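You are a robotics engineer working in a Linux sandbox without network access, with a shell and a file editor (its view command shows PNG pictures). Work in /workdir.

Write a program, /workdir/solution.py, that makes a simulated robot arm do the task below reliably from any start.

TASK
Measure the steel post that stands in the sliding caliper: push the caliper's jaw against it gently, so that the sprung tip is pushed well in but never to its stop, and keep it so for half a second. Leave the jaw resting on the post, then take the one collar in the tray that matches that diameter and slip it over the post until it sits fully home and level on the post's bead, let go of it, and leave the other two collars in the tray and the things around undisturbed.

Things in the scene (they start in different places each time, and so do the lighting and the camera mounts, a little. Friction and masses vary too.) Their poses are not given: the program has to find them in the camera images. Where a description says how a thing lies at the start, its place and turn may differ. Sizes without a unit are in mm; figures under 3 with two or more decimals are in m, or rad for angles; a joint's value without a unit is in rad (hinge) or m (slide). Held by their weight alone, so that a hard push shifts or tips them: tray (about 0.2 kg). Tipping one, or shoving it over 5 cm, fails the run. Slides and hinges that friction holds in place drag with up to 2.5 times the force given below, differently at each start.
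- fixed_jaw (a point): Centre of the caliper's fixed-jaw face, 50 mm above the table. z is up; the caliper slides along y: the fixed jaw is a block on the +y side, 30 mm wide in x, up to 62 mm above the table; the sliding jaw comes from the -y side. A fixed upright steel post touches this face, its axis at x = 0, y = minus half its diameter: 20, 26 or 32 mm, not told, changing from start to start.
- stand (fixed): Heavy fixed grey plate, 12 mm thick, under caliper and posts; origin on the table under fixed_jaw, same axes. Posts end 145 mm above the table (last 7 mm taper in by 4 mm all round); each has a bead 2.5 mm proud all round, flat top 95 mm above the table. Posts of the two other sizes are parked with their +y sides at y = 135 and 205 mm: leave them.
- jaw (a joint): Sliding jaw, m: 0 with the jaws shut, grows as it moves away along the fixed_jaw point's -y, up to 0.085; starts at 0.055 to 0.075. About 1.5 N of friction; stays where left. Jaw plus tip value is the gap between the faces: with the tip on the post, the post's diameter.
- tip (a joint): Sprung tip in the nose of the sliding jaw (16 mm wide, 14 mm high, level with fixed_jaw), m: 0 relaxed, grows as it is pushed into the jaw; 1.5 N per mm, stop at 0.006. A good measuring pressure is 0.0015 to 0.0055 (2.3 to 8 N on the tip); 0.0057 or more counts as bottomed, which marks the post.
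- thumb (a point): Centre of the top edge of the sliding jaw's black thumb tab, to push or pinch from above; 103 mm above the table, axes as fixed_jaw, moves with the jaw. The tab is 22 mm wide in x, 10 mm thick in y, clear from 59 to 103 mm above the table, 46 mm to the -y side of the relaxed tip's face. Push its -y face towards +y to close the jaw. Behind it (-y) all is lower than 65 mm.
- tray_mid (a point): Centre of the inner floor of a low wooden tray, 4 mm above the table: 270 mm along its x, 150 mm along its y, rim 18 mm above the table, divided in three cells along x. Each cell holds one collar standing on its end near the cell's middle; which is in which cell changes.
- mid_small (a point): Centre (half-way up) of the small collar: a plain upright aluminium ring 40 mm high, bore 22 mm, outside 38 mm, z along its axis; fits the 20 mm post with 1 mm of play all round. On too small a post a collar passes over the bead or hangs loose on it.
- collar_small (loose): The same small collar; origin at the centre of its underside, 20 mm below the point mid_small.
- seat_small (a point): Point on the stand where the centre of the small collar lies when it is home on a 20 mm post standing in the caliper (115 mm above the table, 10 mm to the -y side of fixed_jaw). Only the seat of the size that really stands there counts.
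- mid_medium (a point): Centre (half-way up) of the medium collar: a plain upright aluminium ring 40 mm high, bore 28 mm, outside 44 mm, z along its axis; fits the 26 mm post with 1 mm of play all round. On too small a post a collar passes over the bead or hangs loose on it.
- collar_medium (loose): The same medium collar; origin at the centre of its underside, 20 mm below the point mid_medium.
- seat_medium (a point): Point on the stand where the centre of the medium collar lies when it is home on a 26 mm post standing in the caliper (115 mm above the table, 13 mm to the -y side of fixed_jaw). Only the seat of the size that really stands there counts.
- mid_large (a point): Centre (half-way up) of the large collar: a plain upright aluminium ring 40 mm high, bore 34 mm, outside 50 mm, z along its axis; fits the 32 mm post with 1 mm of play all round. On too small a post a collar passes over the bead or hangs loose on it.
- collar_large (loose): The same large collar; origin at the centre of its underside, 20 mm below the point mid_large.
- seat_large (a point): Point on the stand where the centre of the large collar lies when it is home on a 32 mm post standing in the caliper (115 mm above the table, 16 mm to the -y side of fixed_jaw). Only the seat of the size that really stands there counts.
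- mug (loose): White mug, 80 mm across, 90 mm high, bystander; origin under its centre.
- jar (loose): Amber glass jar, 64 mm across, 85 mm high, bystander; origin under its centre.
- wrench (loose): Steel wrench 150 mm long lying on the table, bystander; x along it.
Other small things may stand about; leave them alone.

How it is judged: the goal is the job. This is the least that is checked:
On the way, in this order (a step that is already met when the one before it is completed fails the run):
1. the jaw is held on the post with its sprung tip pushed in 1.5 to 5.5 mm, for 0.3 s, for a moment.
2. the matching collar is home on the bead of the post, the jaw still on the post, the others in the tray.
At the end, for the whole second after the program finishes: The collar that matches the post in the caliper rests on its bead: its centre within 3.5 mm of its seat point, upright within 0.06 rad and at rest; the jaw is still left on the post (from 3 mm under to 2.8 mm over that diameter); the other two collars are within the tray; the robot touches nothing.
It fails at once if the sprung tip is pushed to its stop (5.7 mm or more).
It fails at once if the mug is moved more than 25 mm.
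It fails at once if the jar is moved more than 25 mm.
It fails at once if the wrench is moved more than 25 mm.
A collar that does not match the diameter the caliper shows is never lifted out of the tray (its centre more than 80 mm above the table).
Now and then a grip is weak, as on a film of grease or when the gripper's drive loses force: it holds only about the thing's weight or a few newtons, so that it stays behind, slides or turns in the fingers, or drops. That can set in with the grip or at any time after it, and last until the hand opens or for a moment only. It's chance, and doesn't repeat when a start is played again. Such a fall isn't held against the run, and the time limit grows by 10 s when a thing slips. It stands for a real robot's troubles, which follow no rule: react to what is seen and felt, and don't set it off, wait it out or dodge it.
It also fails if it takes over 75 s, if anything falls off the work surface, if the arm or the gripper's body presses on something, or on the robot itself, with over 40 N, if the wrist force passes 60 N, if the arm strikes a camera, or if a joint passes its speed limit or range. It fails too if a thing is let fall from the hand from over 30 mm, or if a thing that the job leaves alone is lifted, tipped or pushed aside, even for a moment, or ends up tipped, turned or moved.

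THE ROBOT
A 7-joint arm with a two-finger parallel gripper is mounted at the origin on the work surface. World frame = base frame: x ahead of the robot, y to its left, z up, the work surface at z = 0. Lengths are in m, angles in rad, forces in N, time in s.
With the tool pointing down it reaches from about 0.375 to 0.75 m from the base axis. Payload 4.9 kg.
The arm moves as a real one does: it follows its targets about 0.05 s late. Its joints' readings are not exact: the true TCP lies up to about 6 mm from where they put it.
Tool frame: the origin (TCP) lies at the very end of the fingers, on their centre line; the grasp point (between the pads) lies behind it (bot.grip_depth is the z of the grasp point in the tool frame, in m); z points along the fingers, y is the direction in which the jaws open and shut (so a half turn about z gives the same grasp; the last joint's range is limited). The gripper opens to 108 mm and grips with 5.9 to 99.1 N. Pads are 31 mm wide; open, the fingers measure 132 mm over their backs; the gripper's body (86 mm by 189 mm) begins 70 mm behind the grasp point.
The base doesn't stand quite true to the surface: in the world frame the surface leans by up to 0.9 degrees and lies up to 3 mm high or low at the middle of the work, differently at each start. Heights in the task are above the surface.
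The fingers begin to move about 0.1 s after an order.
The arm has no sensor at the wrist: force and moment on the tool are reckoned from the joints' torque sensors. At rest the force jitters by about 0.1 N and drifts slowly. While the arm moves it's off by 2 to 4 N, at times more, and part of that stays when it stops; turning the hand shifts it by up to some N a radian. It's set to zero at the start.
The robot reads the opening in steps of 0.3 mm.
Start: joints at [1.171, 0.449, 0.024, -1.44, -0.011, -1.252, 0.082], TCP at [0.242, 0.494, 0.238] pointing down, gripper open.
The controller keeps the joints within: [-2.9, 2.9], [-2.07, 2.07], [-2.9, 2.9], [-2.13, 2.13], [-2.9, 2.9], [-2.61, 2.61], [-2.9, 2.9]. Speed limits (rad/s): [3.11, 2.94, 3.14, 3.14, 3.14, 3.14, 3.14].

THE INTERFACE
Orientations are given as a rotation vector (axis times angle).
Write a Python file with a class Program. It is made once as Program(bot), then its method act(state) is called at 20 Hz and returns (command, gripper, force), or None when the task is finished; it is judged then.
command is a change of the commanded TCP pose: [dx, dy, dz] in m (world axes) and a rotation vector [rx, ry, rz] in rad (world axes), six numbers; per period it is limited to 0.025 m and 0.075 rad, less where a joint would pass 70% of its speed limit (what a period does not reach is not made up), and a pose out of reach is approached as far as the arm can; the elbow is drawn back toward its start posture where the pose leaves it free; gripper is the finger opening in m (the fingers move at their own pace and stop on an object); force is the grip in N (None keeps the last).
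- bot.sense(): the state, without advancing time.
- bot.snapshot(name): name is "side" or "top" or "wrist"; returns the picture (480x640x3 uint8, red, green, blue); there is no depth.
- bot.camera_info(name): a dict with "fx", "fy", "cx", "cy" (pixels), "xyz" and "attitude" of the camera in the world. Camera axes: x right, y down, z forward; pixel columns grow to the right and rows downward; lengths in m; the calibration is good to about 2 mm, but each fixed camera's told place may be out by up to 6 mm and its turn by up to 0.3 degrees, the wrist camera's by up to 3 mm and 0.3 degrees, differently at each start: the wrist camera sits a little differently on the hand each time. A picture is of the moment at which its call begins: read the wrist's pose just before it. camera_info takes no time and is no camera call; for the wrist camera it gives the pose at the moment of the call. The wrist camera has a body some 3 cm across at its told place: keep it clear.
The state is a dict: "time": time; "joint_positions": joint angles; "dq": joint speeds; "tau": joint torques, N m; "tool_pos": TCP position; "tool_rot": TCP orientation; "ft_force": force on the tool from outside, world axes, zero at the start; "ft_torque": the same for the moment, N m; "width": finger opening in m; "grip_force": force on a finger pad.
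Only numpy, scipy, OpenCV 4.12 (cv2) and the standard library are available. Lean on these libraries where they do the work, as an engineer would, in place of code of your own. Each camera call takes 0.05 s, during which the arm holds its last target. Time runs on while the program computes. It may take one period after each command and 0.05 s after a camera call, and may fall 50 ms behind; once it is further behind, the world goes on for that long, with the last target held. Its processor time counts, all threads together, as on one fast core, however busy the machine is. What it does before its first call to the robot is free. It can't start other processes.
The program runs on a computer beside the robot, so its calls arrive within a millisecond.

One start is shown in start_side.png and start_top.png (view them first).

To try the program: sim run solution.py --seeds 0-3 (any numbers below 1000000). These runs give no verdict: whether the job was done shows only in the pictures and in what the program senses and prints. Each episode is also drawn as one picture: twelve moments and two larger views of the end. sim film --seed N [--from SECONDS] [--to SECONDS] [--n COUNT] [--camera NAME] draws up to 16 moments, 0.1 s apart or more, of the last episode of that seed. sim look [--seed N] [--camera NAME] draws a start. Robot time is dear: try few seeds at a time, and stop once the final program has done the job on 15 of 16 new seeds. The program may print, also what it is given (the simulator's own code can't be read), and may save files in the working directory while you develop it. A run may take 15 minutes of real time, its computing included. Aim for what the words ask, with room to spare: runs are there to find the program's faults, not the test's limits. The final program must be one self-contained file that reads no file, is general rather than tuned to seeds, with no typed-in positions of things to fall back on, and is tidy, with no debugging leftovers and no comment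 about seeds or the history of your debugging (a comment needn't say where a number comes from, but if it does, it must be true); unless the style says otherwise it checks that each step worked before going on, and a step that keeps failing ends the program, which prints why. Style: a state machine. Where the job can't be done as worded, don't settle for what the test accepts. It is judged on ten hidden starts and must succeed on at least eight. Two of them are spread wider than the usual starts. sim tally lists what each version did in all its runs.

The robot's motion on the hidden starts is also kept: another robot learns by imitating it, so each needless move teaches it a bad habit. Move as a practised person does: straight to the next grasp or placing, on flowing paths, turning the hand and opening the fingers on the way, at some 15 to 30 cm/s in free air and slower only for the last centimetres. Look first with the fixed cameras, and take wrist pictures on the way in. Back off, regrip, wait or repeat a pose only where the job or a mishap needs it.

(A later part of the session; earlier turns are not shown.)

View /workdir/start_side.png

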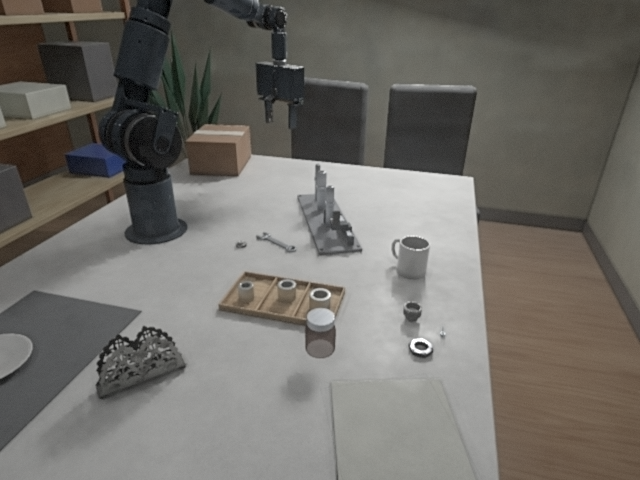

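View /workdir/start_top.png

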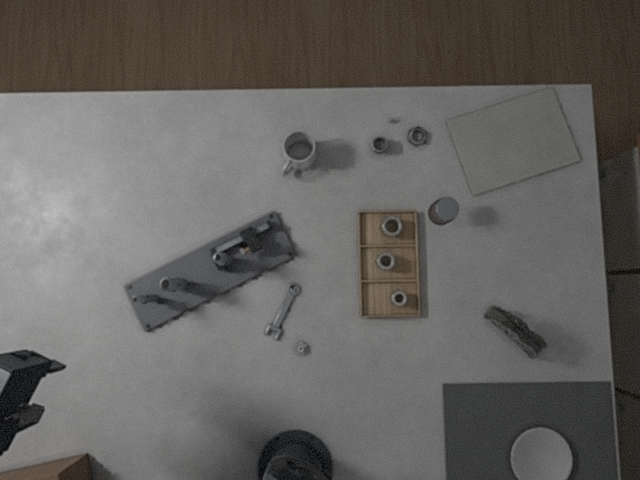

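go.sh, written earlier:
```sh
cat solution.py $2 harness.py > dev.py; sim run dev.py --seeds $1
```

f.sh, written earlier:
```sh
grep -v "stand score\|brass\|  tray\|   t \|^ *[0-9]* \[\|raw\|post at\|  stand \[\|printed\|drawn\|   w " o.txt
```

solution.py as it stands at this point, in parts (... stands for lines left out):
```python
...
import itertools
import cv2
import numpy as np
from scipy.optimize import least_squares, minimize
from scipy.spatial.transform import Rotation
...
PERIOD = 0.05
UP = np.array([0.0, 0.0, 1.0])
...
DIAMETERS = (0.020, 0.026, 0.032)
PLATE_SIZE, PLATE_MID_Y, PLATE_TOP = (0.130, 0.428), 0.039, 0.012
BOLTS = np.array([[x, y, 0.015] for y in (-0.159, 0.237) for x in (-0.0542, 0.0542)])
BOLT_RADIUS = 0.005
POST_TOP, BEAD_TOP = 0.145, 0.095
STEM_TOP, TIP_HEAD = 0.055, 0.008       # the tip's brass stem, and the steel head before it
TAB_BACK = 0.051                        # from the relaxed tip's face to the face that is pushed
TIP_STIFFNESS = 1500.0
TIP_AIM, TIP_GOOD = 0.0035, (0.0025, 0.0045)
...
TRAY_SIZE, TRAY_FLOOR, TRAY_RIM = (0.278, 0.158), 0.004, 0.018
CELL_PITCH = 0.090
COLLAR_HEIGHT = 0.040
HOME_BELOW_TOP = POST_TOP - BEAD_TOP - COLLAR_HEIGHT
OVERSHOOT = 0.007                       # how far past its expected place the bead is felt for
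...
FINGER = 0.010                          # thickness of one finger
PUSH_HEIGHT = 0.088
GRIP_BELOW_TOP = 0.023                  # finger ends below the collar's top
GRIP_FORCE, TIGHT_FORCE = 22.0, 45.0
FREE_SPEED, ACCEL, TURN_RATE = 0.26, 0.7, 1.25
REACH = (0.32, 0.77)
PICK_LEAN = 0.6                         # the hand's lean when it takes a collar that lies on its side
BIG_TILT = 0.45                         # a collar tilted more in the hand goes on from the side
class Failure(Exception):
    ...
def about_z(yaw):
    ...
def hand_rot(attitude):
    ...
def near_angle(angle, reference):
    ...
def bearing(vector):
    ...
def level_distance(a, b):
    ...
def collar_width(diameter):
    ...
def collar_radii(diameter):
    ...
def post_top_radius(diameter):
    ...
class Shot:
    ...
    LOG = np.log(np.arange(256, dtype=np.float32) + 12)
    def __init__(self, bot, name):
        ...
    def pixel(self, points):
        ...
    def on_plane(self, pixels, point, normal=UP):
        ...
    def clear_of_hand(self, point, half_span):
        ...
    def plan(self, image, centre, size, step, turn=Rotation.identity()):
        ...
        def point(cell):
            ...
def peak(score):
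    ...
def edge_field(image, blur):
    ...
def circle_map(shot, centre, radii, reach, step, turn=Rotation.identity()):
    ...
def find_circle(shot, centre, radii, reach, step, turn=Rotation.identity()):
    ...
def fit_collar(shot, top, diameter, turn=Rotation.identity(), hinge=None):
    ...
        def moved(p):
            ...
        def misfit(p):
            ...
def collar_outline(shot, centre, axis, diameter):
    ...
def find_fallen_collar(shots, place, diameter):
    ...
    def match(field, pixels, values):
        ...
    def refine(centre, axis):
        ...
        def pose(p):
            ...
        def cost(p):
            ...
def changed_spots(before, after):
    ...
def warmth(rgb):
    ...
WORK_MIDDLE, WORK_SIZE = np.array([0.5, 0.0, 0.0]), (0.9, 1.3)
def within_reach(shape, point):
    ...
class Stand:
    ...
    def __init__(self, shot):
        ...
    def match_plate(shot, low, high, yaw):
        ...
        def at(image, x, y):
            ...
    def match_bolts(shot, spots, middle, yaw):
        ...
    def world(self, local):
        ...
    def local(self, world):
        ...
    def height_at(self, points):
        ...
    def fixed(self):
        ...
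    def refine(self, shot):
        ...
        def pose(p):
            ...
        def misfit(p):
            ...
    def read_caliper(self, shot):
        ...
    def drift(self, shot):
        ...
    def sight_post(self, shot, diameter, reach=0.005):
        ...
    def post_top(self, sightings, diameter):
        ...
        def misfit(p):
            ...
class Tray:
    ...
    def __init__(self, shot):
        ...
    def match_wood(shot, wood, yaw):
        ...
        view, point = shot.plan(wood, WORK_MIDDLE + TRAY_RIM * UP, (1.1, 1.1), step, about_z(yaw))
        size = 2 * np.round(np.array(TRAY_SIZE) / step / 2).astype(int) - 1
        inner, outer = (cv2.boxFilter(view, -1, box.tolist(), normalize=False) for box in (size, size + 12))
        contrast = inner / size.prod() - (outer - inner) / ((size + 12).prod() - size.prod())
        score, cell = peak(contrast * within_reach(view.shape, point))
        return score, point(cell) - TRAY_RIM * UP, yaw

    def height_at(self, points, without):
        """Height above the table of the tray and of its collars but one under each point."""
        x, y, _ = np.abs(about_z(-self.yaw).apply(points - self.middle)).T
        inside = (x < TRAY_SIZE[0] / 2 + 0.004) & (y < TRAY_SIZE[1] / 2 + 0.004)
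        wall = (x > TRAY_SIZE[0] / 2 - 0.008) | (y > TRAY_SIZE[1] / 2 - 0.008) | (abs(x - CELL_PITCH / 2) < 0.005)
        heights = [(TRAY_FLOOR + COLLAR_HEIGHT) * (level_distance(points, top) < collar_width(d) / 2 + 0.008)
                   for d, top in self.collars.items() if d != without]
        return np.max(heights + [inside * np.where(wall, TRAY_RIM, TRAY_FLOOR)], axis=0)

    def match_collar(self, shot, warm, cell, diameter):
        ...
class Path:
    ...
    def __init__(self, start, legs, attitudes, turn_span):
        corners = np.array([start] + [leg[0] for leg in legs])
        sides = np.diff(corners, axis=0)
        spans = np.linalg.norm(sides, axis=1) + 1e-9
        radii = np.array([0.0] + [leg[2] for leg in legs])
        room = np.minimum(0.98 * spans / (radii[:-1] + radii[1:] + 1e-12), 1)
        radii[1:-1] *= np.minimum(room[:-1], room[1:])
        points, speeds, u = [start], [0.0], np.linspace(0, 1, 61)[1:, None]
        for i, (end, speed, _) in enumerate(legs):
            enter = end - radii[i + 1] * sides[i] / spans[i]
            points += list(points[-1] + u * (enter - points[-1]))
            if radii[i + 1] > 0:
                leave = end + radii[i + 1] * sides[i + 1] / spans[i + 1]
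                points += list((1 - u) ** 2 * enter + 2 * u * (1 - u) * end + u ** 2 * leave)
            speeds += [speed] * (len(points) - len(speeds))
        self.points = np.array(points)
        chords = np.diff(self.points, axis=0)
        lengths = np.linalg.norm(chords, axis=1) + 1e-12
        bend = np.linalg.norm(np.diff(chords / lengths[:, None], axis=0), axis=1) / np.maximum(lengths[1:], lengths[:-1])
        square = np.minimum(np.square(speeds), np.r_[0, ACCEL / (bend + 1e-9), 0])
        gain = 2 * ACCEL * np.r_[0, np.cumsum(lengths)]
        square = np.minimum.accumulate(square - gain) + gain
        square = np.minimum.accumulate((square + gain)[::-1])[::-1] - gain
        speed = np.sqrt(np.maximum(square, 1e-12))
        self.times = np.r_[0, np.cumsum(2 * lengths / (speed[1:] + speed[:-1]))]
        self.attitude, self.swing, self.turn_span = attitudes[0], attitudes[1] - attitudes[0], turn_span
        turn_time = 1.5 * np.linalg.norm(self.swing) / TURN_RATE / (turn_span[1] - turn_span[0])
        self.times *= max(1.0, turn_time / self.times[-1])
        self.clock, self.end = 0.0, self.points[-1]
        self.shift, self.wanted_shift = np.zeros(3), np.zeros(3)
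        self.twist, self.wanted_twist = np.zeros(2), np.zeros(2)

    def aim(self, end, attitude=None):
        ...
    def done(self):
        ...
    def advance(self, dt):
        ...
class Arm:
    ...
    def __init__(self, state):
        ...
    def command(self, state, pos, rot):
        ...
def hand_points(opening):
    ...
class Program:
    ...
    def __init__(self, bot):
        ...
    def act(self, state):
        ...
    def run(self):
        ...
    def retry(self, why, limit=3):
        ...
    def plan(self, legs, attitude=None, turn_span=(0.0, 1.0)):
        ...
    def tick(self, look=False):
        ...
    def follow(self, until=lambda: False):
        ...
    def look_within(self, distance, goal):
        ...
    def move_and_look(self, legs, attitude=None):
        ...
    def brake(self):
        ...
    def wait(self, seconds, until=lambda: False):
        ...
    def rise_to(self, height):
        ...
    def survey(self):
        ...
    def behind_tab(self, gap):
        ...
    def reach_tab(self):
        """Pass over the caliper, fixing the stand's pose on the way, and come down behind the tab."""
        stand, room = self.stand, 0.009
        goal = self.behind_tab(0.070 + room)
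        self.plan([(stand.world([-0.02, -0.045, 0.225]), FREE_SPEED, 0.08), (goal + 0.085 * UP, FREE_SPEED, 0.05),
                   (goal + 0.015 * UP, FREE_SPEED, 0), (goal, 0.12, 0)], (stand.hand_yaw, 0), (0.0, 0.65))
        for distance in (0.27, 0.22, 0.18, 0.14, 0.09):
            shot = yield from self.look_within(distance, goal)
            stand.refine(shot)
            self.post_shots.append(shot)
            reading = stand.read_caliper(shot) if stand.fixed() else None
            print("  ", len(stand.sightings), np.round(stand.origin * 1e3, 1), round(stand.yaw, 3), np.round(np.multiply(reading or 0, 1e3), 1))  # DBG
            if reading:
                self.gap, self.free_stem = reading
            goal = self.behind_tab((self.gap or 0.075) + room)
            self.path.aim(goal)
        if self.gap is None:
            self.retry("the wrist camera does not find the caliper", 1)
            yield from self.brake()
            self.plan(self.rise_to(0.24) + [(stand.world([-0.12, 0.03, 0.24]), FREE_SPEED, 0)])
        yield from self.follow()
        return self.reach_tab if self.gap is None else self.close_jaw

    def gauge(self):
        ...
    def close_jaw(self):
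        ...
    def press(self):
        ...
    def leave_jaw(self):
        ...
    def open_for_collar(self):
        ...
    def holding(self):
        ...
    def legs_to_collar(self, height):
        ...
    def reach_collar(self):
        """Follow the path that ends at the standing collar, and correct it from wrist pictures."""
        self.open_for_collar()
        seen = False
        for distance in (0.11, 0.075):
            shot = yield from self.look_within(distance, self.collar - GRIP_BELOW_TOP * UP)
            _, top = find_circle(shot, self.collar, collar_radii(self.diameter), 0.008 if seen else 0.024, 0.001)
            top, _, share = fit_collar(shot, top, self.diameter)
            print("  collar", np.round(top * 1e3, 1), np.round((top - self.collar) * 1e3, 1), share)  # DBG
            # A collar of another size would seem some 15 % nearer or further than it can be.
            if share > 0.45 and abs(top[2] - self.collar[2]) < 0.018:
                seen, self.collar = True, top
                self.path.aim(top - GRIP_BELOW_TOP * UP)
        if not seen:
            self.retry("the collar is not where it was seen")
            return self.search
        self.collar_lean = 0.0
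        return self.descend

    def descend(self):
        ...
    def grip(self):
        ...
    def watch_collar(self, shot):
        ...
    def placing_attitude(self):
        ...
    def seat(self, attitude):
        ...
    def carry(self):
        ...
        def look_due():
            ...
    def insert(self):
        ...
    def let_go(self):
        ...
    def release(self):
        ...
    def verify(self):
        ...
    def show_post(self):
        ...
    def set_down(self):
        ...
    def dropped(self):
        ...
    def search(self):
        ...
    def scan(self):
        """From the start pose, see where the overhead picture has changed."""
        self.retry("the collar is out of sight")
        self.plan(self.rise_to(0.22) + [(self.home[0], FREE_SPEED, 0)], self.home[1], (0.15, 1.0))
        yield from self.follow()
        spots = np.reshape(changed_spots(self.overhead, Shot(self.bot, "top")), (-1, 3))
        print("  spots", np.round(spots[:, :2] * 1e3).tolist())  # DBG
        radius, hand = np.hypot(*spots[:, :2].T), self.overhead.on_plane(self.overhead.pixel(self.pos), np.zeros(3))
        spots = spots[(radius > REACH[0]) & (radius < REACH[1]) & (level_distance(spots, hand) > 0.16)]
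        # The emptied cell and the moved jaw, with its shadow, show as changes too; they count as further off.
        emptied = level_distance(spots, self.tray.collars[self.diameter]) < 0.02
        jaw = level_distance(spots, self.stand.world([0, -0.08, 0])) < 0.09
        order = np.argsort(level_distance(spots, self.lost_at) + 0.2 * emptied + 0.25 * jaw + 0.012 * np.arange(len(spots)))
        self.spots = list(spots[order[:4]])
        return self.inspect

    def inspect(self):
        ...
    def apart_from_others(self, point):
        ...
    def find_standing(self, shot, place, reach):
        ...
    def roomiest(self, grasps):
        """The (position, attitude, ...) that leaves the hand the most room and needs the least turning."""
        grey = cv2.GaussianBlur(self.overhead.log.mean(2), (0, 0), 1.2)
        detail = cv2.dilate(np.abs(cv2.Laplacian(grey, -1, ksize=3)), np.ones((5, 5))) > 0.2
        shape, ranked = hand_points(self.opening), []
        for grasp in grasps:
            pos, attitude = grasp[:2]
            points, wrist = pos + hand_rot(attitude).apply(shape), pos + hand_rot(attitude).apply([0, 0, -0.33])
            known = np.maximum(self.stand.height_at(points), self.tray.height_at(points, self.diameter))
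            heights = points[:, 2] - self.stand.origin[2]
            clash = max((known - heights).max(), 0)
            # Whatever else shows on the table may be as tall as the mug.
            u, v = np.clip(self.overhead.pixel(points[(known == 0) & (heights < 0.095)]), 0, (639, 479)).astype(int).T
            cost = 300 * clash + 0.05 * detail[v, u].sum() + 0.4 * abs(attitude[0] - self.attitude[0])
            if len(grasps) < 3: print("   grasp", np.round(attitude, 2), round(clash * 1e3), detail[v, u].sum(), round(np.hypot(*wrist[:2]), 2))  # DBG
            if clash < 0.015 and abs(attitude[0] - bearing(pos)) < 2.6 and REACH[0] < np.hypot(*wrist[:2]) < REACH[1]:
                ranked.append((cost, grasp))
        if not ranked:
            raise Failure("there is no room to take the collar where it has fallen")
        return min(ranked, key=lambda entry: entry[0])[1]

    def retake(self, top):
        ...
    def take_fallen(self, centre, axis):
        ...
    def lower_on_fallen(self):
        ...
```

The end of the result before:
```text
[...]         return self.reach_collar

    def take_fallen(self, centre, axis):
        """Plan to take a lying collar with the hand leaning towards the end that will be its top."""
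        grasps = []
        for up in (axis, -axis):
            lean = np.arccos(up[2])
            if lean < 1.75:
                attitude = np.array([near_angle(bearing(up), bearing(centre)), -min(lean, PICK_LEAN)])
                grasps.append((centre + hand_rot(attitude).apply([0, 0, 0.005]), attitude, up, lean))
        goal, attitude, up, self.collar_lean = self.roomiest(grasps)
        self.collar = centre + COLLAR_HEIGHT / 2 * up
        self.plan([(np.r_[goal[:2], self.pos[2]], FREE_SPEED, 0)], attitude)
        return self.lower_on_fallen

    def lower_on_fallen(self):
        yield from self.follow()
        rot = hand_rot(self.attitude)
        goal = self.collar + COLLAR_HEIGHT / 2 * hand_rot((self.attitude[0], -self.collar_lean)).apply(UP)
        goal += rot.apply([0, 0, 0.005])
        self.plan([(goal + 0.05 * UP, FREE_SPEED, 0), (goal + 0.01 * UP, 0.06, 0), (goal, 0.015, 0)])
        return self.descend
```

```bash
cd /workdir && sed -n 344,390p solution.py; echo ......; sed -n 892,930p solution.py
```

```bash
cd /workdir && sh go.sh 105,119,126,132 > o.txt; sh f.sh
```

```text
        plate = sum(at(sides, way * PLATE_SIZE[0] / 2, 0) + 0.5 * at(ends, 0, way * PLATE_SIZE[1] / 2)
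                    for way in (-1, 1)) / 2
        plate += sum(at(spots, x, y - PLATE_MID_Y) for x, y, _ in BOLTS) / 4
        plate *= at(within_reach(grey.shape, point), 0, 0)
        brass, dark = cv2.dilate(brass, np.ones((7, 3))), cv2.blur(dark, (9, 9))
        for way in (1, -1):
            caliper = at(brass, 0, -way * (0.080 + PLATE_MID_Y)) + at(dark, way * 0.015, -way * (0.105 + PLATE_MID_Y))
            score, cell = peak(plate + 0.6 * caliper)
            yield score, point(cell + (half_x, half_y)) - PLATE_TOP * UP, near_angle(yaw + np.pi * (way < 0), 0)

    @staticmethod
    def match_bolts(shot, spots, middle, yaw):
        """Best place near middle for four dark spots laid out like the bolts."""
        turn, total = about_z(yaw), 0
        for bolt in BOLTS:
            place = middle + turn.apply(bolt - [0, PLATE_MID_Y, 0])
            view, point = shot.plan(spots, place, (0.016, 0.03), 0.001, turn)
            total = total + cv2.GaussianBlur(view, (0, 0), 2)
        score, cell = peak(total)
        return score, middle + point(cell) - place, yaw

    def world(self, local):
        return self.origin + self.turn.apply(local)

    def local(self, world):
        return self.turn.inv().apply(world - self.origin)

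    def height_at(self, points):
        """Height above the table of the stand's parts, with a margin round them, under each point."""
        x, y, _ = self.local(points).T
        blocks = [(0.070, -0.180, 0.258, PLATE_TOP), (0.065, -0.160, 0.025, 0.065), (0.020, -0.095, -0.045, 0.103),
                  (0.026, -0.042, 0.010, POST_TOP), (0.026, 0.093, 0.215, POST_TOP)]
        return np.max([top * ((abs(x) < half) & (y > low) & (y < high)) for half, low, high, top in blocks], axis=0)

    def fixed(self):
        return len(self.sightings) >= 4

    def refine(self, shot):
        """Add the bolts seen in a wrist picture and fit the pose to all of them."""
        reach = 0.008 if self.fixed() else 0.030
        for pair in ((0, 1), (2, 3)):
            if not all(shot.clear_of_hand(self.world(BOLTS[i]), FINGER) for i in pair):
                continue
            maps = [circle_map(shot, self.world(BOLTS[i]), [BOLT_RADIUS], reach, 0.0007) for i in pair]
            _, cell = peak(sum(cv2.dilate(score, np.ones((5, 5))) for score, _ in maps))
            for i, (_, point) in zip(pair, maps):
                score, place = find_circle(shot, point(cell), [BOLT_RADIUS], 0.004, 0.0006)
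......
        held, tilt = hand.inv().apply(top - tcp), np.arctan2(axis[0], axis[2])
        print("  held %.2f" % shot.state["time"], np.round(held * 1e3, 1), round(np.degrees(tilt), 1), round(share, 2), len(fits), shot.state["width"], round(shot.state["grip_force"], 1))  # DBG
        if share < 0.5:
            return False
        # Depth is the least certain part of a fit, so a move is told from what lies across the line of sight.
        sight = hand.inv().apply(top - shot.eye)
        across = np.linalg.norm(np.cross(held - self.held, sight / np.linalg.norm(sight)))
        moved = bool(self.fits) and (across > 0.002 or abs(held[2] - self.held[2]) > 0.012
                                     or abs(tilt - self.tilt) > 0.12)
        self.fits = ([] if moved else self.fits) + [np.r_[held, tilt]]
        middle = np.median(self.fits, axis=0)
        self.held, self.tilt = middle[:3], middle[3]
        return moved

    # ---- putting it on

    def placing_attitude(self):
        """The attitude that holds the collar upright at the post; a leaning hand comes from the tab's side."""
        yaw = self.stand.yaw + np.pi / 2 if self.tilt < -BIG_TILT else self.stand.hand_yaw
        doubt = 0.03 if len(self.fits) > 2 else 0.07
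        return np.array([near_angle(yaw, bearing(self.post)), -self.tilt if abs(self.tilt) > doubt else 0.0])

    def seat(self, attitude):
        """Where the hand is when the collar that it holds is home."""
        underside = self.held + COLLAR_HEIGHT * np.array([np.sin(self.tilt), 0, np.cos(self.tilt)])
        return self.post + (BEAD_TOP - POST_TOP) * UP - hand_rot(attitude).apply(underside)

    def carry(self):
        """Take the collar to just over the post, watching how it sits in the hand."""
        attitude = self.placing_attitude()
        seat = self.seat(attitude)
        over = seat + 0.088 * UP
        lift = [(np.r_[self.pos[:2], over[2]], FREE_SPEED, 0.10)] if self.pos[2] < over[2] - 0.015 else []
        self.plan(lift + [(over, FREE_SPEED, 0.028), (seat + 0.054 * UP, 0.06, 0), (seat + 0.041 * UP, 0.022, 0),
                          (seat + 0.006 * UP, 0.06, 0), (seat - OVERSHOOT * UP, 0.011, 0)], attitude, (0.05, 0.33))
        next_look, away = self.state["time"] + 0.1, np.inf

        def look_due():
            """Pictures come at intervals, and at the last moment before the collar hides the post."""
```

```text
seed 105: ran (16.23 s, 0.28 s of it while the program computed)
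  peaks (forces smoothed over 0.04 s; joint_speed as a share of its limit): {'wrist_N': 13.01, 'joint_speed': 0.27}
    0.00 survey
    0.00 reach_tab
    2.63 close_jaw
    5.18 press
    The caliper shows 25.3 mm with the tip 3.5 mm in.
    6.08 leave_jaw
    6.88 reach_collar
      collar [568.7 -98.2  45.4] [ -7.2 -18.7   1.4] 0.84375
      collar [568.1 -97.7  45. ] [-0.5  0.5 -0.4] 0.875
    8.43 descend
    9.08 grip
      held 9.38 [  1.6   2.9 -27.8] -0.2 0.71 1 0.044022 22.3
    9.38 carry
      held 9.53 [  1.8   2.9 -28.3] 0.1 0.71 1 0.044022 22.0
      held 9.83 [  2.    3.  -28.5] -0.7 0.74 1 0.044022 22.0
      held 10.13 [  2.1   3.1 -28.8] -0.9 0.8 1 0.044022 22.0
      held 10.43 [  1.9   3.1 -28.3] -0.5 0.78 1 0.044022 22.0
      held 10.73 [  1.9   3.  -28.3] -0.7 0.74 1 0.044022 22.0
      held 11.03 [  1.9   3.1 -28.2] -0.8 0.75 1 0.044022 22.0
      held 11.33 [  1.8   2.9 -27.9] -0.5 0.74 1 0.044022 22.0
       sight 131 0.67 [-1.8  0.9  0. ]
      held 11.58 [  1.9   3.  -28. ] -0.2 0.74 1 0.044022 22.0
       sight 66 0.68 [0.3 0.5 0. ]
      held 11.88 [  1.7   3.1 -27.8] -0.4 0.72 1 0.044022 22.0
    11.88 insert
      held 13.08 [  1.7   3.  -27.9] 1.1 0.69 1 0.044022 22.0
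      held 13.38 [  1.7   3.  -27.6] 0.3 0.77 1 0.044022 22.0
       h 1.5 [ 0.7  0.5 10.8] [ 0.7 -0. ] 0.044022 22.0
       stop h 1.5
    13.93 release
    14.18 verify
      end 0.84 [1.3 0.5 4.9] 0.7 0.84375
    Done: the collar is home on the 26 mm post.
    saved 212725
seed 119: ran (17.33 s, 0.28 s of it while the program computed)
  peaks (forces smoothed over 0.04 s; joint_speed as a share of its limit): {'wrist_N': 12.41, 'joint_speed': 0.22}
    0.00 survey
    0.00 reach_tab
    3.33 close_jaw
    6.28 press
    The caliper shows 21.0 mm with the tip 3.4 mm in.
    7.08 leave_jaw
    7.88 reach_collar
      collar [ 576.6 -276.    47.2] [ -4.  -13.8   3.2] 0.765625
      collar [ 578.  -275.9   50.5] [1.4 0.  3.2] 0.6171875
    9.43 descend
    10.08 grip
      held 10.43 [  0.    0.8 -21.5] -0.3 0.82 1 0.036366 22.0
    10.43 carry
      held 10.58 [ -0.    0.8 -21.3] -0.8 0.85 1 0.036366 22.0
      held 10.88 [  0.2   0.9 -21.6] -0.2 0.84 1 0.036366 22.0
      held 11.18 [  0.5   1.  -22. ] -0.3 0.79 1 0.036366 22.0
      held 11.48 [  0.1   0.9 -21.2] 0.1 0.82 1 0.036366 22.0
      held 11.78 [ -0.2   1.  -20.5] 0.0 0.81 1 0.036366 22.0
      held 12.08 [  0.3   1.  -21.9] -0.2 0.86 1 0.036366 22.0
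      held 12.38 [  0.5   1.  -22.1] -0.2 0.81 1 0.036366 22.0
       sight 131 0.31 [ 3.9 -1.8  0. ]
      held 12.68 [ -0.4   1.  -20.4] 0.3 0.81 1 0.036366 22.0
       sight 53 0.27 [ 5.4 -5.1  0. ]
      held 12.98 [ -0.1   1.  -20.7] 0.2 0.8 1 0.036366 22.0
    12.98 insert
      held 14.13 [ -0.9   1.1 -19.3] 0.7 0.84 1 0.036366 22.0
      held 14.43 [ -0.7   1.1 -19.5] 0.4 0.84 1 0.036366 22.0
       h 0.9 [-4.1  2.7 12.1] [-0.4  0.7] 0.036366 22.0
       stop h 0.9
    15.03 release
    15.28 verify
      end 0.78 [-0.   0.7 -1.2] 0.7 0.8125
    Done: the collar is home on the 20 mm post.
    saved 212778
seed 126: ran (16.87 s, 0.28 s of it while the program computed)
  peaks (forces smoothed over 0.04 s; joint_speed as a share of its limit): {'wrist_N': 12.01, 'joint_speed': 0.26}
    0.00 survey
    0.00 reach_tab
    3.38 close_jaw
    5.92 press
    The caliper shows 26.1 mm with the tip 3.9 mm in.
    6.83 leave_jaw
    7.62 reach_collar
      collar [ 517.  -269.    47.5] [-3.6 -2.7  3.5] 0.859375
      collar [ 516.7 -268.4   45.4] [-0.3  0.6 -2. ] 0.84375
    9.18 descend
    9.78 grip
      held 10.07 [  1.1  -0.9 -26.1] -0.0 0.75 1 0.043703 23.5
    10.07 carry
      held 10.22 [  1.   -0.9 -26. ] 0.1 0.78 1 0.043703 22.0
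      held 10.53 [  1.6  -0.8 -27.2] -0.8 0.79 1 0.043703 22.0
      held 10.82 [  1.5  -0.6 -27. ] -0.8 0.82 1 0.043703 22.0
      held 11.12 [  1.5  -0.6 -27.1] -0.6 0.79 1 0.043703 22.0
      held 11.43 [  1.4  -0.6 -26.5] -0.9 0.82 1 0.043703 22.0
      held 11.72 [  1.3  -0.6 -26.2] -1.0 0.79 1 0.043703 22.0
      held 12.03 [  1.4  -0.7 -26.3] -1.1 0.82 1 0.043703 22.0
       sight 107 0.42 [-0.3  1.2  0. ]
      held 12.22 [  1.4  -0.6 -26.5] -0.9 0.79 1 0.043703 22.0
       sight 55 0.49 [-0.6  1.8 -0. ]
      held 12.53 [  1.6  -0.7 -26.9] -0.6 0.79 1 0.043703 22.0
    12.53 insert
      held 13.68 [  1.5  -0.8 -26.8] -0.2 0.68 1 0.043703 22.0
      held 13.97 [  1.1  -0.8 -25.8] -0.8 0.79 1 0.043703 22.0
       h 1.3 [-1.9  1.6 12.6] [0. 0.] 0.043703 22.0
       stop h 1.3
    14.57 release
    14.82 verify
      end 0.74 [1.2 0.3 1.4] 0.8 0.734375
    Done: the collar is home on the 26 mm post.
    saved 212774
seed 132: ran (17.55 s, 0.25 s of it while the program computed)
  peaks (forces smoothed over 0.04 s; joint_speed as a share of its limit): {'wrist_N': 9.88, 'joint_speed': 0.25}
    0.00 survey
    0.00 reach_tab
    3.15 close_jaw
    5.40 press
    The caliper shows 31.0 mm with the tip 3.9 mm in.
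    6.40 leave_jaw
    7.20 reach_collar
      collar [ 436.  -287.1   45. ] [-8.  -5.5  1. ] 0.71875
      collar [ 436.5 -286.7   45.3] [0.5 0.5 0.3] 0.75
    9.15 descend
    9.80 grip
      held 10.10 [  0.9   1.4 -27.3] 0.5 0.64 1 0.050402 22.1
    10.10 carry
      held 10.25 [  0.7   1.3 -26.8] 0.8 0.66 1 0.050402 22.0
      held 10.55 [  0.3   1.5 -26.1] 1.1 0.78 1 0.050402 22.0
      held 10.85 [  0.1   1.6 -25.4] 0.7 0.73 1 0.050402 22.0
      held 11.15 [  0.1   1.6 -25.4] 0.9 0.76 1 0.050402 22.0
      held 11.45 [ -0.1   1.6 -25.1] 1.0 0.79 1 0.050402 22.0
      held 11.75 [  0.1   1.5 -25.4] 0.8 0.83 1 0.050402 22.0
      held 12.05 [  0.2   1.5 -25.6] 0.9 0.83 1 0.050402 22.0
      held 12.35 [  0.2   1.5 -25.5] 0.7 0.83 1 0.050402 22.0
       sight 152 0.26 [-1.5 -1.   0. ]
      held 12.70 [  0.3   1.5 -25.6] 0.7 0.81 1 0.050402 22.0
       sight 61 0.60 [-0.9 -0.3  0. ]
      held 13.00 [  0.5   1.5 -26.1] 1.0 0.81 1 0.050402 22.0
    13.00 insert
      held 14.20 [  1.2   1.3 -27.7] 2.5 0.58 1 0.050402 22.0
      held 14.50 [  0.7   1.6 -26. ] 1.2 0.71 1 0.050402 22.0
       h -1.0 [-1.5  2.5  9.1] [-0.   0.2] 0.049126 22.0
       stop h -1.0
    15.25 release
    15.50 verify
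      end 0.81 [-0.1  0.3 -2.2] 0.8 0.71875
    Done: the collar is home on the 32 mm post.
    saved 212839
4 run
```

```bash
cd /workdir && grep -A7 "  stand \[" o.txt | grep -v "reach_tab\|close_jaw" ; grep "  tray \[" o.txt; sed -n 283,335p solution.py
```

```text
      stand [0.48729443 0.35475655 0.        ] -0.12217304763960292 tray [ 0.58052596 -0.10915104  0.        ] 0.05235987755982989
       2 [487.3 354.8   0. ] -0.122 0.0
       4 [482.9 340.2   7.4] -0.117 [66.3 14.7]
       7 [483.4 337.9   4.4] -0.122 [65.4 15.2]
       11 [482.6 337.4   4.1] -0.119 [64.2 16.3]
       11 [482.6 337.4   4.1] -0.119 [65.  15.5]
--
      stand [0.60528282 0.1810571  0.        ] -0.33161255787892263 tray [ 0.50163274 -0.20883861  0.        ] -0.2617993877991494
       2 [605.3 181.1   0. ] -0.332 0.0
       4 [602.5 164.9   6.2] -0.347 [59.7 15. ]
       8 [603.3 164.4   5.5] -0.349 [58.7 15.3]
       12 [603.4 164.2   4.7] -0.348 [58.9 15.1]
       12 [603.4 164.2   4.7] -0.348 [59.3 15.2]
--
      stand [0.55454425 0.15925143 0.        ] 0.17453292519943275 tray [ 0.59838148 -0.22433836  0.        ] 0.3141592653589793
       4 [557.2 154.9   0.7] 0.163 [69.5 14.1]
       8 [ 5.574e+02  1.547e+02 -4.000e-01] 0.162 [69.5 14.6]
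       12 [557.3 154.9  -0.9] 0.163 [69.7 14.6]
       16 [557.2 154.8  -1.3] 0.163 [68.9 15.7]
       16 [557.2 154.8  -1.3] 0.163 [69.6 14.4]
--
      stand [0.57947327 0.24686234 0.        ] 0.10471975511965967 tray [ 0.53275179 -0.27835873  0.        ] -0.15707963267948966
       2 [579.5 246.9   0. ] 0.105 0.0
       5 [579.6 239.6   2.8] 0.096 [74.4 14.5]
       9 [579.5 239.5   3.1] 0.098 [73.9 15.3]
       13 [579.2 239.6   3. ] 0.099 [73.6 15.3]
       13 [579.2 239.6   3. ] 0.099 [73.1 15.4]
      tray [[0.89, 0.64, 0.21], [0.8, 0.91, 0.62], [0.44, 0.8, 0.87]] (0.02, 0.026, 0.032)
      tray [[0.41, 0.79, 0.89], [0.81, 0.89, 0.61], [0.88, 0.66, 0.26]] (0.032, 0.026, 0.02)
      tray [[0.82, 0.87, 0.58], [0.85, 0.62, 0.2], [0.46, 0.78, 0.84]] (0.026, 0.02, 0.032)
      tray [[0.38, 0.78, 0.9], [0.8, 0.89, 0.62], [0.9, 0.69, 0.24]] (0.032, 0.026, 0.02)
    rgb = np.float32(rgb)
    return (rgb[..., 0] - rgb[..., 2]) / (rgb.sum(-1) + 30)


# ---------------------------------------------------------------- the things in the scene

WORK_MIDDLE, WORK_SIZE = np.array([0.5, 0.0, 0.0]), (0.9, 1.3)


def within_reach(shape, point):
    """Which cells of a plan view lie near enough to the arm."""
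    corner, right, below = (point(cell)[:2] for cell in ((0, 0), (1, 0), (0, 1)))
    rows, cols = np.ogrid[:shape[0], :shape[1]]
    x, y = (corner[i] + cols * (right - corner)[i] + rows * (below - corner)[i] for i in (0, 1))
    return x * x + y * y < (REACH[1] + 0.05) ** 2


class Stand:
    """The stand's pose: first from overhead, then from its bolts as the wrist camera sees them."""

    def __init__(self, shot):
        # The plate may be darker or lighter than the table, so several signs of the stand are added up.
        grey, warm = (cv2.GaussianBlur(image, (0, 0), 0.8) for image in (shot.log.mean(2), warmth(shot.rgb)))
        table = np.median(shot.plan(grey, WORK_MIDDLE, WORK_SIZE, 0.01)[0])
        surround = np.uint8(np.abs(np.hypot(*np.mgrid[-4:5, -4:5]) - 3.1) < 0.55)
        spots = np.clip((cv2.erode(grey, surround) - grey) / 0.1, 0, 1)
        brass = np.clip((warm - cv2.dilate(warm, np.pad(np.zeros((11, 11), np.uint8), 1, constant_values=1))) / 0.04, 0, 1)
        dark = np.clip((table - grey) / 0.7, 0, 1)
        low, high = np.dstack([grey, cv2.dilate(spots, np.ones((3, 3)))]), np.dstack([brass, dark])
        score, middle, yaw = max((match for yaw in np.radians(np.arange(-90, 90, 2.5))
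                                  for match in self.match_plate(shot, low, high, yaw)), key=lambda m: m[0])
        print("  stand score", score)  # DBG
        if score < 1.8:
            raise Failure("the stand is not in the overhead picture")
        score, middle, yaw = max((self.match_bolts(shot, spots, middle, yaw + change)
                                  for change in np.radians(np.arange(-2.5, 2.6, 0.5))), key=lambda m: m[0])
        print("  stand score", score)  # DBG
        print("  brass")  # DBG
        self.yaw, self.turn = yaw, about_z(yaw)
        flipped = bool(abs(yaw) > np.pi / 2)
        self.hand_yaw = near_angle(yaw + np.pi * flipped, 0)
        self.far_side = 0 if flipped else 1     # the bolt on the wrist camera's side
        self.origin = middle - self.turn.apply([0, PLATE_MID_Y, 0])
        self.sightings = []

    @staticmethod
    def match_plate(shot, low, high, yaw):
        """Best (score, middle of the plate, yaw) for a stand turned by yaw, and for one turned the other way round."""
        step = 0.005
        (low, point), (high, _) = (shot.plan(image, WORK_MIDDLE + height * UP, (1.25, 1.25), step, about_z(yaw))
                                   for image, height in ((low, PLATE_TOP), (high, STEM_TOP)))
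        (grey, spots), (brass, dark) = cv2.split(low), cv2.split(high)
        half_x, half_y = (round(side / 2 / step) for side in PLATE_SIZE)
```

```bash
cd /workdir && python - <<'E'
s=open('solution.py').read()
def rep(a,b):
    global s
    assert s.count(a)==1,(a,s.count(a))
    s=s.replace(a,b)
rep("""        self.origin = middle - self.turn.apply([0, PLATE_MID_Y, 0])
""","""        self.origin = self.seen_at = middle - self.turn.apply([0, PLATE_MID_Y, 0])
""")
rep("""    def fixed(self):
""","""    def correction(self):
        \"\"\"From where the overhead camera puts things to where the hand finds them.\"\"\"
        return (self.origin - self.seen_at) * [1, 1, 0]

    def fixed(self):
""")
rep("""    def height_at(self, points, without):
""","""    def shift(self, offset):
        self.middle = self.middle + offset
        self.collars = {d: top + offset for d, top in self.collars.items()}

    def height_at(self, points, without):
""")
rep("""            self.plan(self.rise_to(0.24) + [(stand.world([-0.12, 0.03, 0.24]), FREE_SPEED, 0)])
        yield from self.follow()
        return self.reach_tab if self.gap is None else self.close_jaw
""","""            yield from self.move([(stand.world([-0.12, 0.03, 0.24]), FREE_SPEED, 0)])
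            return self.reach_tab
        self.tray.shift(stand.correction())
        yield from self.follow()
        return self.close_jaw
""".replace("yield from self.move([(stand.world([-0.12, 0.03, 0.24]), FREE_SPEED, 0)])","self.plan(self.rise_to(0.24) + [(stand.world([-0.12, 0.03, 0.24]), FREE_SPEED, 0)])\n            yield from self.follow()"))
rep("0.008 if seen else 0.024, 0.001)","0.008 if seen else 0.028, 0.001)")
rep("""        spots = np.reshape(changed_spots(self.overhead, Shot(self.bot, "top")), (-1, 3))
""","""        spots = np.reshape(changed_spots(self.overhead, Shot(self.bot, "top")), (-1, 3)) + self.stand.correction()
""")
rep("""            u, v = np.clip(self.overhead.pixel(points[(known == 0) & (heights < 0.095)]), 0, (639, 479)).astype(int).T
""","""            low = points[(known == 0) & (heights < 0.095)] - self.stand.correction()
            u, v = np.clip(self.overhead.pixel(low), 0, (639, 479)).astype(int).T
""")
rep("""        score, middle, yaw = max((self.match_bolts(shot, spots, middle, yaw + change)
                                  for change in np.radians(np.arange(-2.5, 2.6, 0.5))), key=lambda m: m[0])
        print("  stand score", score)  # DBG
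        print("  brass")  # DBG
""","""        _, middle, yaw = max((self.match_bolts(shot, spots, middle, yaw + change)
                              for change in np.radians(np.arange(-2.5, 2.6, 0.5))), key=lambda m: m[0])
""")
rep("""        brass = np.clip((warm - cv2.dilate(warm, np.pad(np.zeros((11, 11), np.uint8), 1, constant_values=1))) / 0.04, 0, 1)
""","""        frame = np.pad(np.zeros((11, 11), np.uint8), 1, constant_values=1)
        brass = np.clip((warm - cv2.dilate(warm, frame)) / 0.04, 0, 1)
""")
rep("""        bend = np.linalg.norm(np.diff(chords / lengths[:, None], axis=0), axis=1) / np.maximum(lengths[1:], lengths[:-1])
""","""        swerve = np.linalg.norm(np.diff(chords / lengths[:, None], axis=0), axis=1)
        bend = swerve / np.maximum(lengths[1:], lengths[:-1])
""")
rep("""        order = np.argsort(level_distance(spots, self.lost_at) + 0.2 * emptied + 0.25 * jaw + 0.012 * np.arange(len(spots)))
        self.spots = list(spots[order[:4]])
""","""        cost = level_distance(spots, self.lost_at) + 0.2 * emptied + 0.25 * jaw + 0.012 * np.arange(len(spots))
        self.spots = list(spots[np.argsort(cost)[:4]])
""")
open('solution.py','w').write(s)
E
grep -v "# DBG" solution.py | awk 'length>120{print NR": "length}'; cat hook_tumble.py; sh go.sh 11,107 hook_tumble.py > o.txt; sh f.sh | grep -v "held"
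```

```text

_H={}
def HOOK(p,st,out):
    if p.tag=='carry' and 't0' not in _H:
        _H['t0']=st['time']+0.55+np.random.default_rng(int(abs(p.stand.origin[0])*100)).uniform(0,.9)
    if 't0' in _H and _H['t0']<st['time'] and 'end' not in _H:
        if 'p' not in _H: _H['p']=st['time']; print('DROP at',st['tool_pos'])
        if st['time']>_H['p']+.45: _H['end']=1
        return out[0],collar_width(p.diameter)+.0015,out[2]
    return out
seed 11: ran (44.77 s, 1.32 s of it while the program computed)
  peaks (forces smoothed over 0.04 s; joint_speed as a share of its limit): {'wrist_N': 15.48, 'joint_speed': 0.75}
    0.00 survey
    0.00 reach_tab
    2.94 close_jaw
    4.89 press
    The caliper shows 31.1 mm with the tip 3.5 mm in.
    5.79 leave_jaw
    6.59 reach_collar
      collar [ 571.6 -219.6   41. ] [-6.9 -1.5 -3. ] 0.5546875
      collar [ 571.8 -218.4   40.6] [ 0.2  1.2 -0.4] 0.703125
    8.39 descend
    9.04 grip
    9.34 carry
    DROP at [ 0.57215225 -0.20367979  0.16068233]
    Trying again: the grip is weak.
    10.39 set_down
    10.99 dropped
    Trying again: the collar has slipped out of the fingers.
    11.59 search
      standing? 0.56 [ 654. -258.   34.] 0.421875
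      standing? 0.39 [ 471. -259.   29.] 0.3828125
      standing? 0.3 [ 684. -285.   34.] 0.375
    11.59 scan
    Trying again: the collar is out of sight.
      spots [[513.0, -17.0], [565.0, -260.0], [255.0, 592.0], [567.0, 226.0], [583.0, -215.0], [547.0, 148.0], [230.0, 634.0], [583.0, 181.0], [511.0, 84.0], [520.0, 31.0], [531.0, 194.0], [132.0, 640.0], [559.0, 0.0], [297.0, 618.0], [525.0, 246.0], [552.0, -48.0]]
    15.14 inspect
      standing? 0.28 [ 522. -289.   53.] 0.3359375
      standing? 0.26 [ 593. -283.   51.] 0.3515625
      standing? 0.25 [ 585. -199.   28.] 0.4453125
      standing? 0.31 [ 517. -298.   48.] 0.2734375
      standing? 0.28 [ 499. -252.   49.] 0.3203125
      standing? 0.26 [ 589. -290.   39.] 0.3046875
      fallen 0.2432235107952789 [ 591.9 -289.     4.9] [-0.06  0.05  1.  ]
    19.29 inspect
      standing? 0.29 [526.  11.  42.] 0.3515625
      standing? 0.29 [507. -29.  37.] 0.28125
      standing? 0.18 [518.  26.  45.] 0.3515625
      standing? 0.28 [522.  17.  40.] 0.390625
      standing? 0.26 [507. -25.  25.] 0.3203125
      standing? 0.14 [536.   5.  56.] 0.3984375
      fallen 0.3833844214988052 [531.   13.1  16.2] [0.74 0.67 0.04]
       grasp [ 0.73 -0.6 ] 6 16 0.68
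       grasp [-2.41 -0.6 ] 0 3 0.41
    21.60 lower_on_fallen
    25.22 descend
    27.32 grip
    27.62 show_post
      RESYNC [  2.2 -10.3  -3.4]
      RESYNC [ 1.5 -4.6 -1. ]
      sightings [0.6364500522613525, 0.37398436665534973] [-2.4 -2.5  0.7]
    34.97 carry
       sight 92 0.37 [1.5 2.3 0. ]
       sight 50 0.23 [2.7 2.2 0. ]
    35.67 insert
       h 49.7 [-0.  -0.7 11.4] [-0.  0.] 0.050402 22.0
       h 49.3 [-0.2 -0.9 14.8] [-0.  0.] 0.050402 22.0
       h 48.4 [4.8 4.7 5.1] [-0.  0.] 0.050402 22.0
       h 47.2 [6.5 4.8 6.6] [0.2 0.2] 0.050402 22.0
       h 46.2 [7.  5.3 7. ] [0.4 0.4] 0.050402 22.0
       h 45.2 [6.9 5.4 7.1] [0.8 0.6] 0.050402 22.0
       h 44.1 [8.2 5.9 8.5] [1.1 0.8] 0.050402 22.0
       h 42.4 [10.5  7.1 10.8] [1.4 1.1] 0.050402 22.0
       h 39.3 [10.   8.6  2.4] [2.  1.5] 0.050402 22.0
       h 35.6 [8.6 6.8 1.4] [2.5 1.9] 0.050402 22.0
       h 31.9 [7.4 4.7 0.7] [2.9 2.2] 0.050402 22.0
       h 16.5 [-3.2 -5.  15.5] [3.8 2.8] 0.050402 22.1
    Trying again: the collar catches on the post.
    37.07 show_post
      sightings [0.6288837194442749, 0.44425174593925476] [ 0.4  0.7 -0. ]
    39.52 carry
       sight 104 0.44 [0.3 1.1 0. ]
       sight 56 0.29 [-1.2  3.9  0. ]
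    40.22 insert
       h 46.3 [6.  2.6 6.9] [0.2 0.1] 0.050402 22.0
       h 45.4 [7.1 2.5 7.8] [0.4 0.2] 0.050402 22.0
       h 44.5 [7.8 2.7 8.6] [0.7 0.3] 0.050402 22.0
       h 43.5 [8.5 2.8 9.3] [1.  0.4] 0.050402 22.0
       h 42.1 [8.8 3.  8.6] [1.4 0.5] 0.050402 22.0
       h 39.4 [8.4 4.5 3.3] [1.8 0.6] 0.050402 22.0
       h 35.9 [8.2 3.6 3.2] [2.2 0.8] 0.050402 22.0
       h 13.9 [-3.  -4.5 12.3] [3.3 1.4] 0.050402 22.1
       h 11.0 [-3.9 -5.4 13.4] [3.2 1.2] 0.050402 22.1
       h 6.7 [-1.6 -2.9 12.7] [3.  0.9] 0.050721 22.2
       stop h 6.7
    41.82 release
    42.07 verify
      end 0.5 [ 0.7  5.1 -6.1] 1.0 0.8515625
    Done: the collar is home on the 32 mm post.
    saved 215166
seed 107: ran (35.03 s, 0.88 s of it while the program computed)
  peaks (forces smoothed over 0.04 s; joint_speed as a share of its limit): {'wrist_N': 12.62, 'joint_speed': 0.69}
    0.00 survey
    0.00 reach_tab
    3.33 close_jaw
    6.18 press
    The caliper shows 20.9 mm with the tip 3.5 mm in.
    7.08 leave_jaw
    7.88 reach_collar
      collar [ 446.4 -102.    50.6] [-2.7  0.2  6.6] 0.7421875
      collar [ 444.3 -102.7   45.4] [-2.1 -0.7 -5.2] 0.7578125
    9.43 descend
    10.08 grip
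    10.43 carry
    DROP at [0.529265   0.03017652 0.19893477]
       sight 104 0.78 [-0.3 -0.4  0. ]
       sight 65 0.78 [0.2 0.1 0. ]
    12.73 dropped
    Trying again: the collar has slipped out of the fingers.
    13.33 release
    13.33 verify
      end 0.76 [ 4.9 -0.2 -6.4] 6.0 0.4296875
    Trying again: the collar is not home on the post.
    14.03 search
      standing? 0.32 [662. 242.  44.] 0.3046875
      standing? 0.31 [697. 226.  30.] 0.3359375
      standing? 0.29 [563. 309.  19.] 0.296875
    14.03 scan
    Trying again: the collar is out of sight.
      spots [[692.0, 195.0], [257.0, 597.0], [687.0, 141.0], [467.0, -135.0], [132.0, 651.0], [474.0, 144.0], [226.0, 634.0], [674.0, 239.0], [731.0, 159.0], [444.0, -94.0], [299.0, 622.0], [181.0, 651.0], [650.0, 171.0], [733.0, 219.0], [693.0, 93.0], [210.0, 591.0]]
    16.38 inspect
      standing? 0.44 [497.  65.  11.] 0.4609375
      standing? 0.34 [489. 140.  43.] 0.3515625
      standing? 0.19 [477. 159.  50.] 0.3125
      standing? 0.41 [489. 135.  51.] 0.328125
      standing? 0.26 [497.  67.  12.] 0.3515625
      standing? 0.17 [475. 159.  51.] 0.3359375
      fallen 0.42687047580702625 [460.5 163.2  14.7] [-0.65  0.76  0.05]
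       grasp [ 2.27 -0.6 ] 0 0 0.46
       grasp [-0.87 -0.6 ] 0 5 0.58
    19.03 lower_on_fallen
    21.28 descend
    23.38 grip
    23.73 show_post
      sightings [0.8246154189109802, 0.8061926364898682] [-2.9  0.5 -0.3]
    29.38 carry
       sight 100 0.81 [ 0.4 -0.4  0. ]
       sight 52 0.56 [0.8 0.5 0. ]
    30.08 insert
       h 45.8 [ 4.6 -0.   7.7] [0. 0.] 0.036366 21.8
       h 45.0 [5.8 0.2 8.9] [0.1 0. ] 0.036366 21.8
       h 44.1 [ 7.2  0.8 10.1] [0.3 0. ] 0.036366 21.8
       h 43.2 [ 8.1  1.2 10.8] [0.6 0. ] 0.036366 21.8
       h 41.9 [7.9 1.8 3.6] [0.9 0.1] 0.036366 21.8
       h 39.7 [7.4 1.6 4. ] [1.3 0.2] 0.036366 21.8
       h 0.2 [ 2.4 -2.9  8.5] [3.4 0.4] 0.036366 21.8
       stop h 0.2
    32.08 release
    32.33 verify
      RESYNC [-5.6 -0.  -0.7]
      end 0.8 [-2.  -1.9  1.8] 2.0 0.7265625
    Done: the collar is home on the 20 mm post.
    saved 214493
2 run
```

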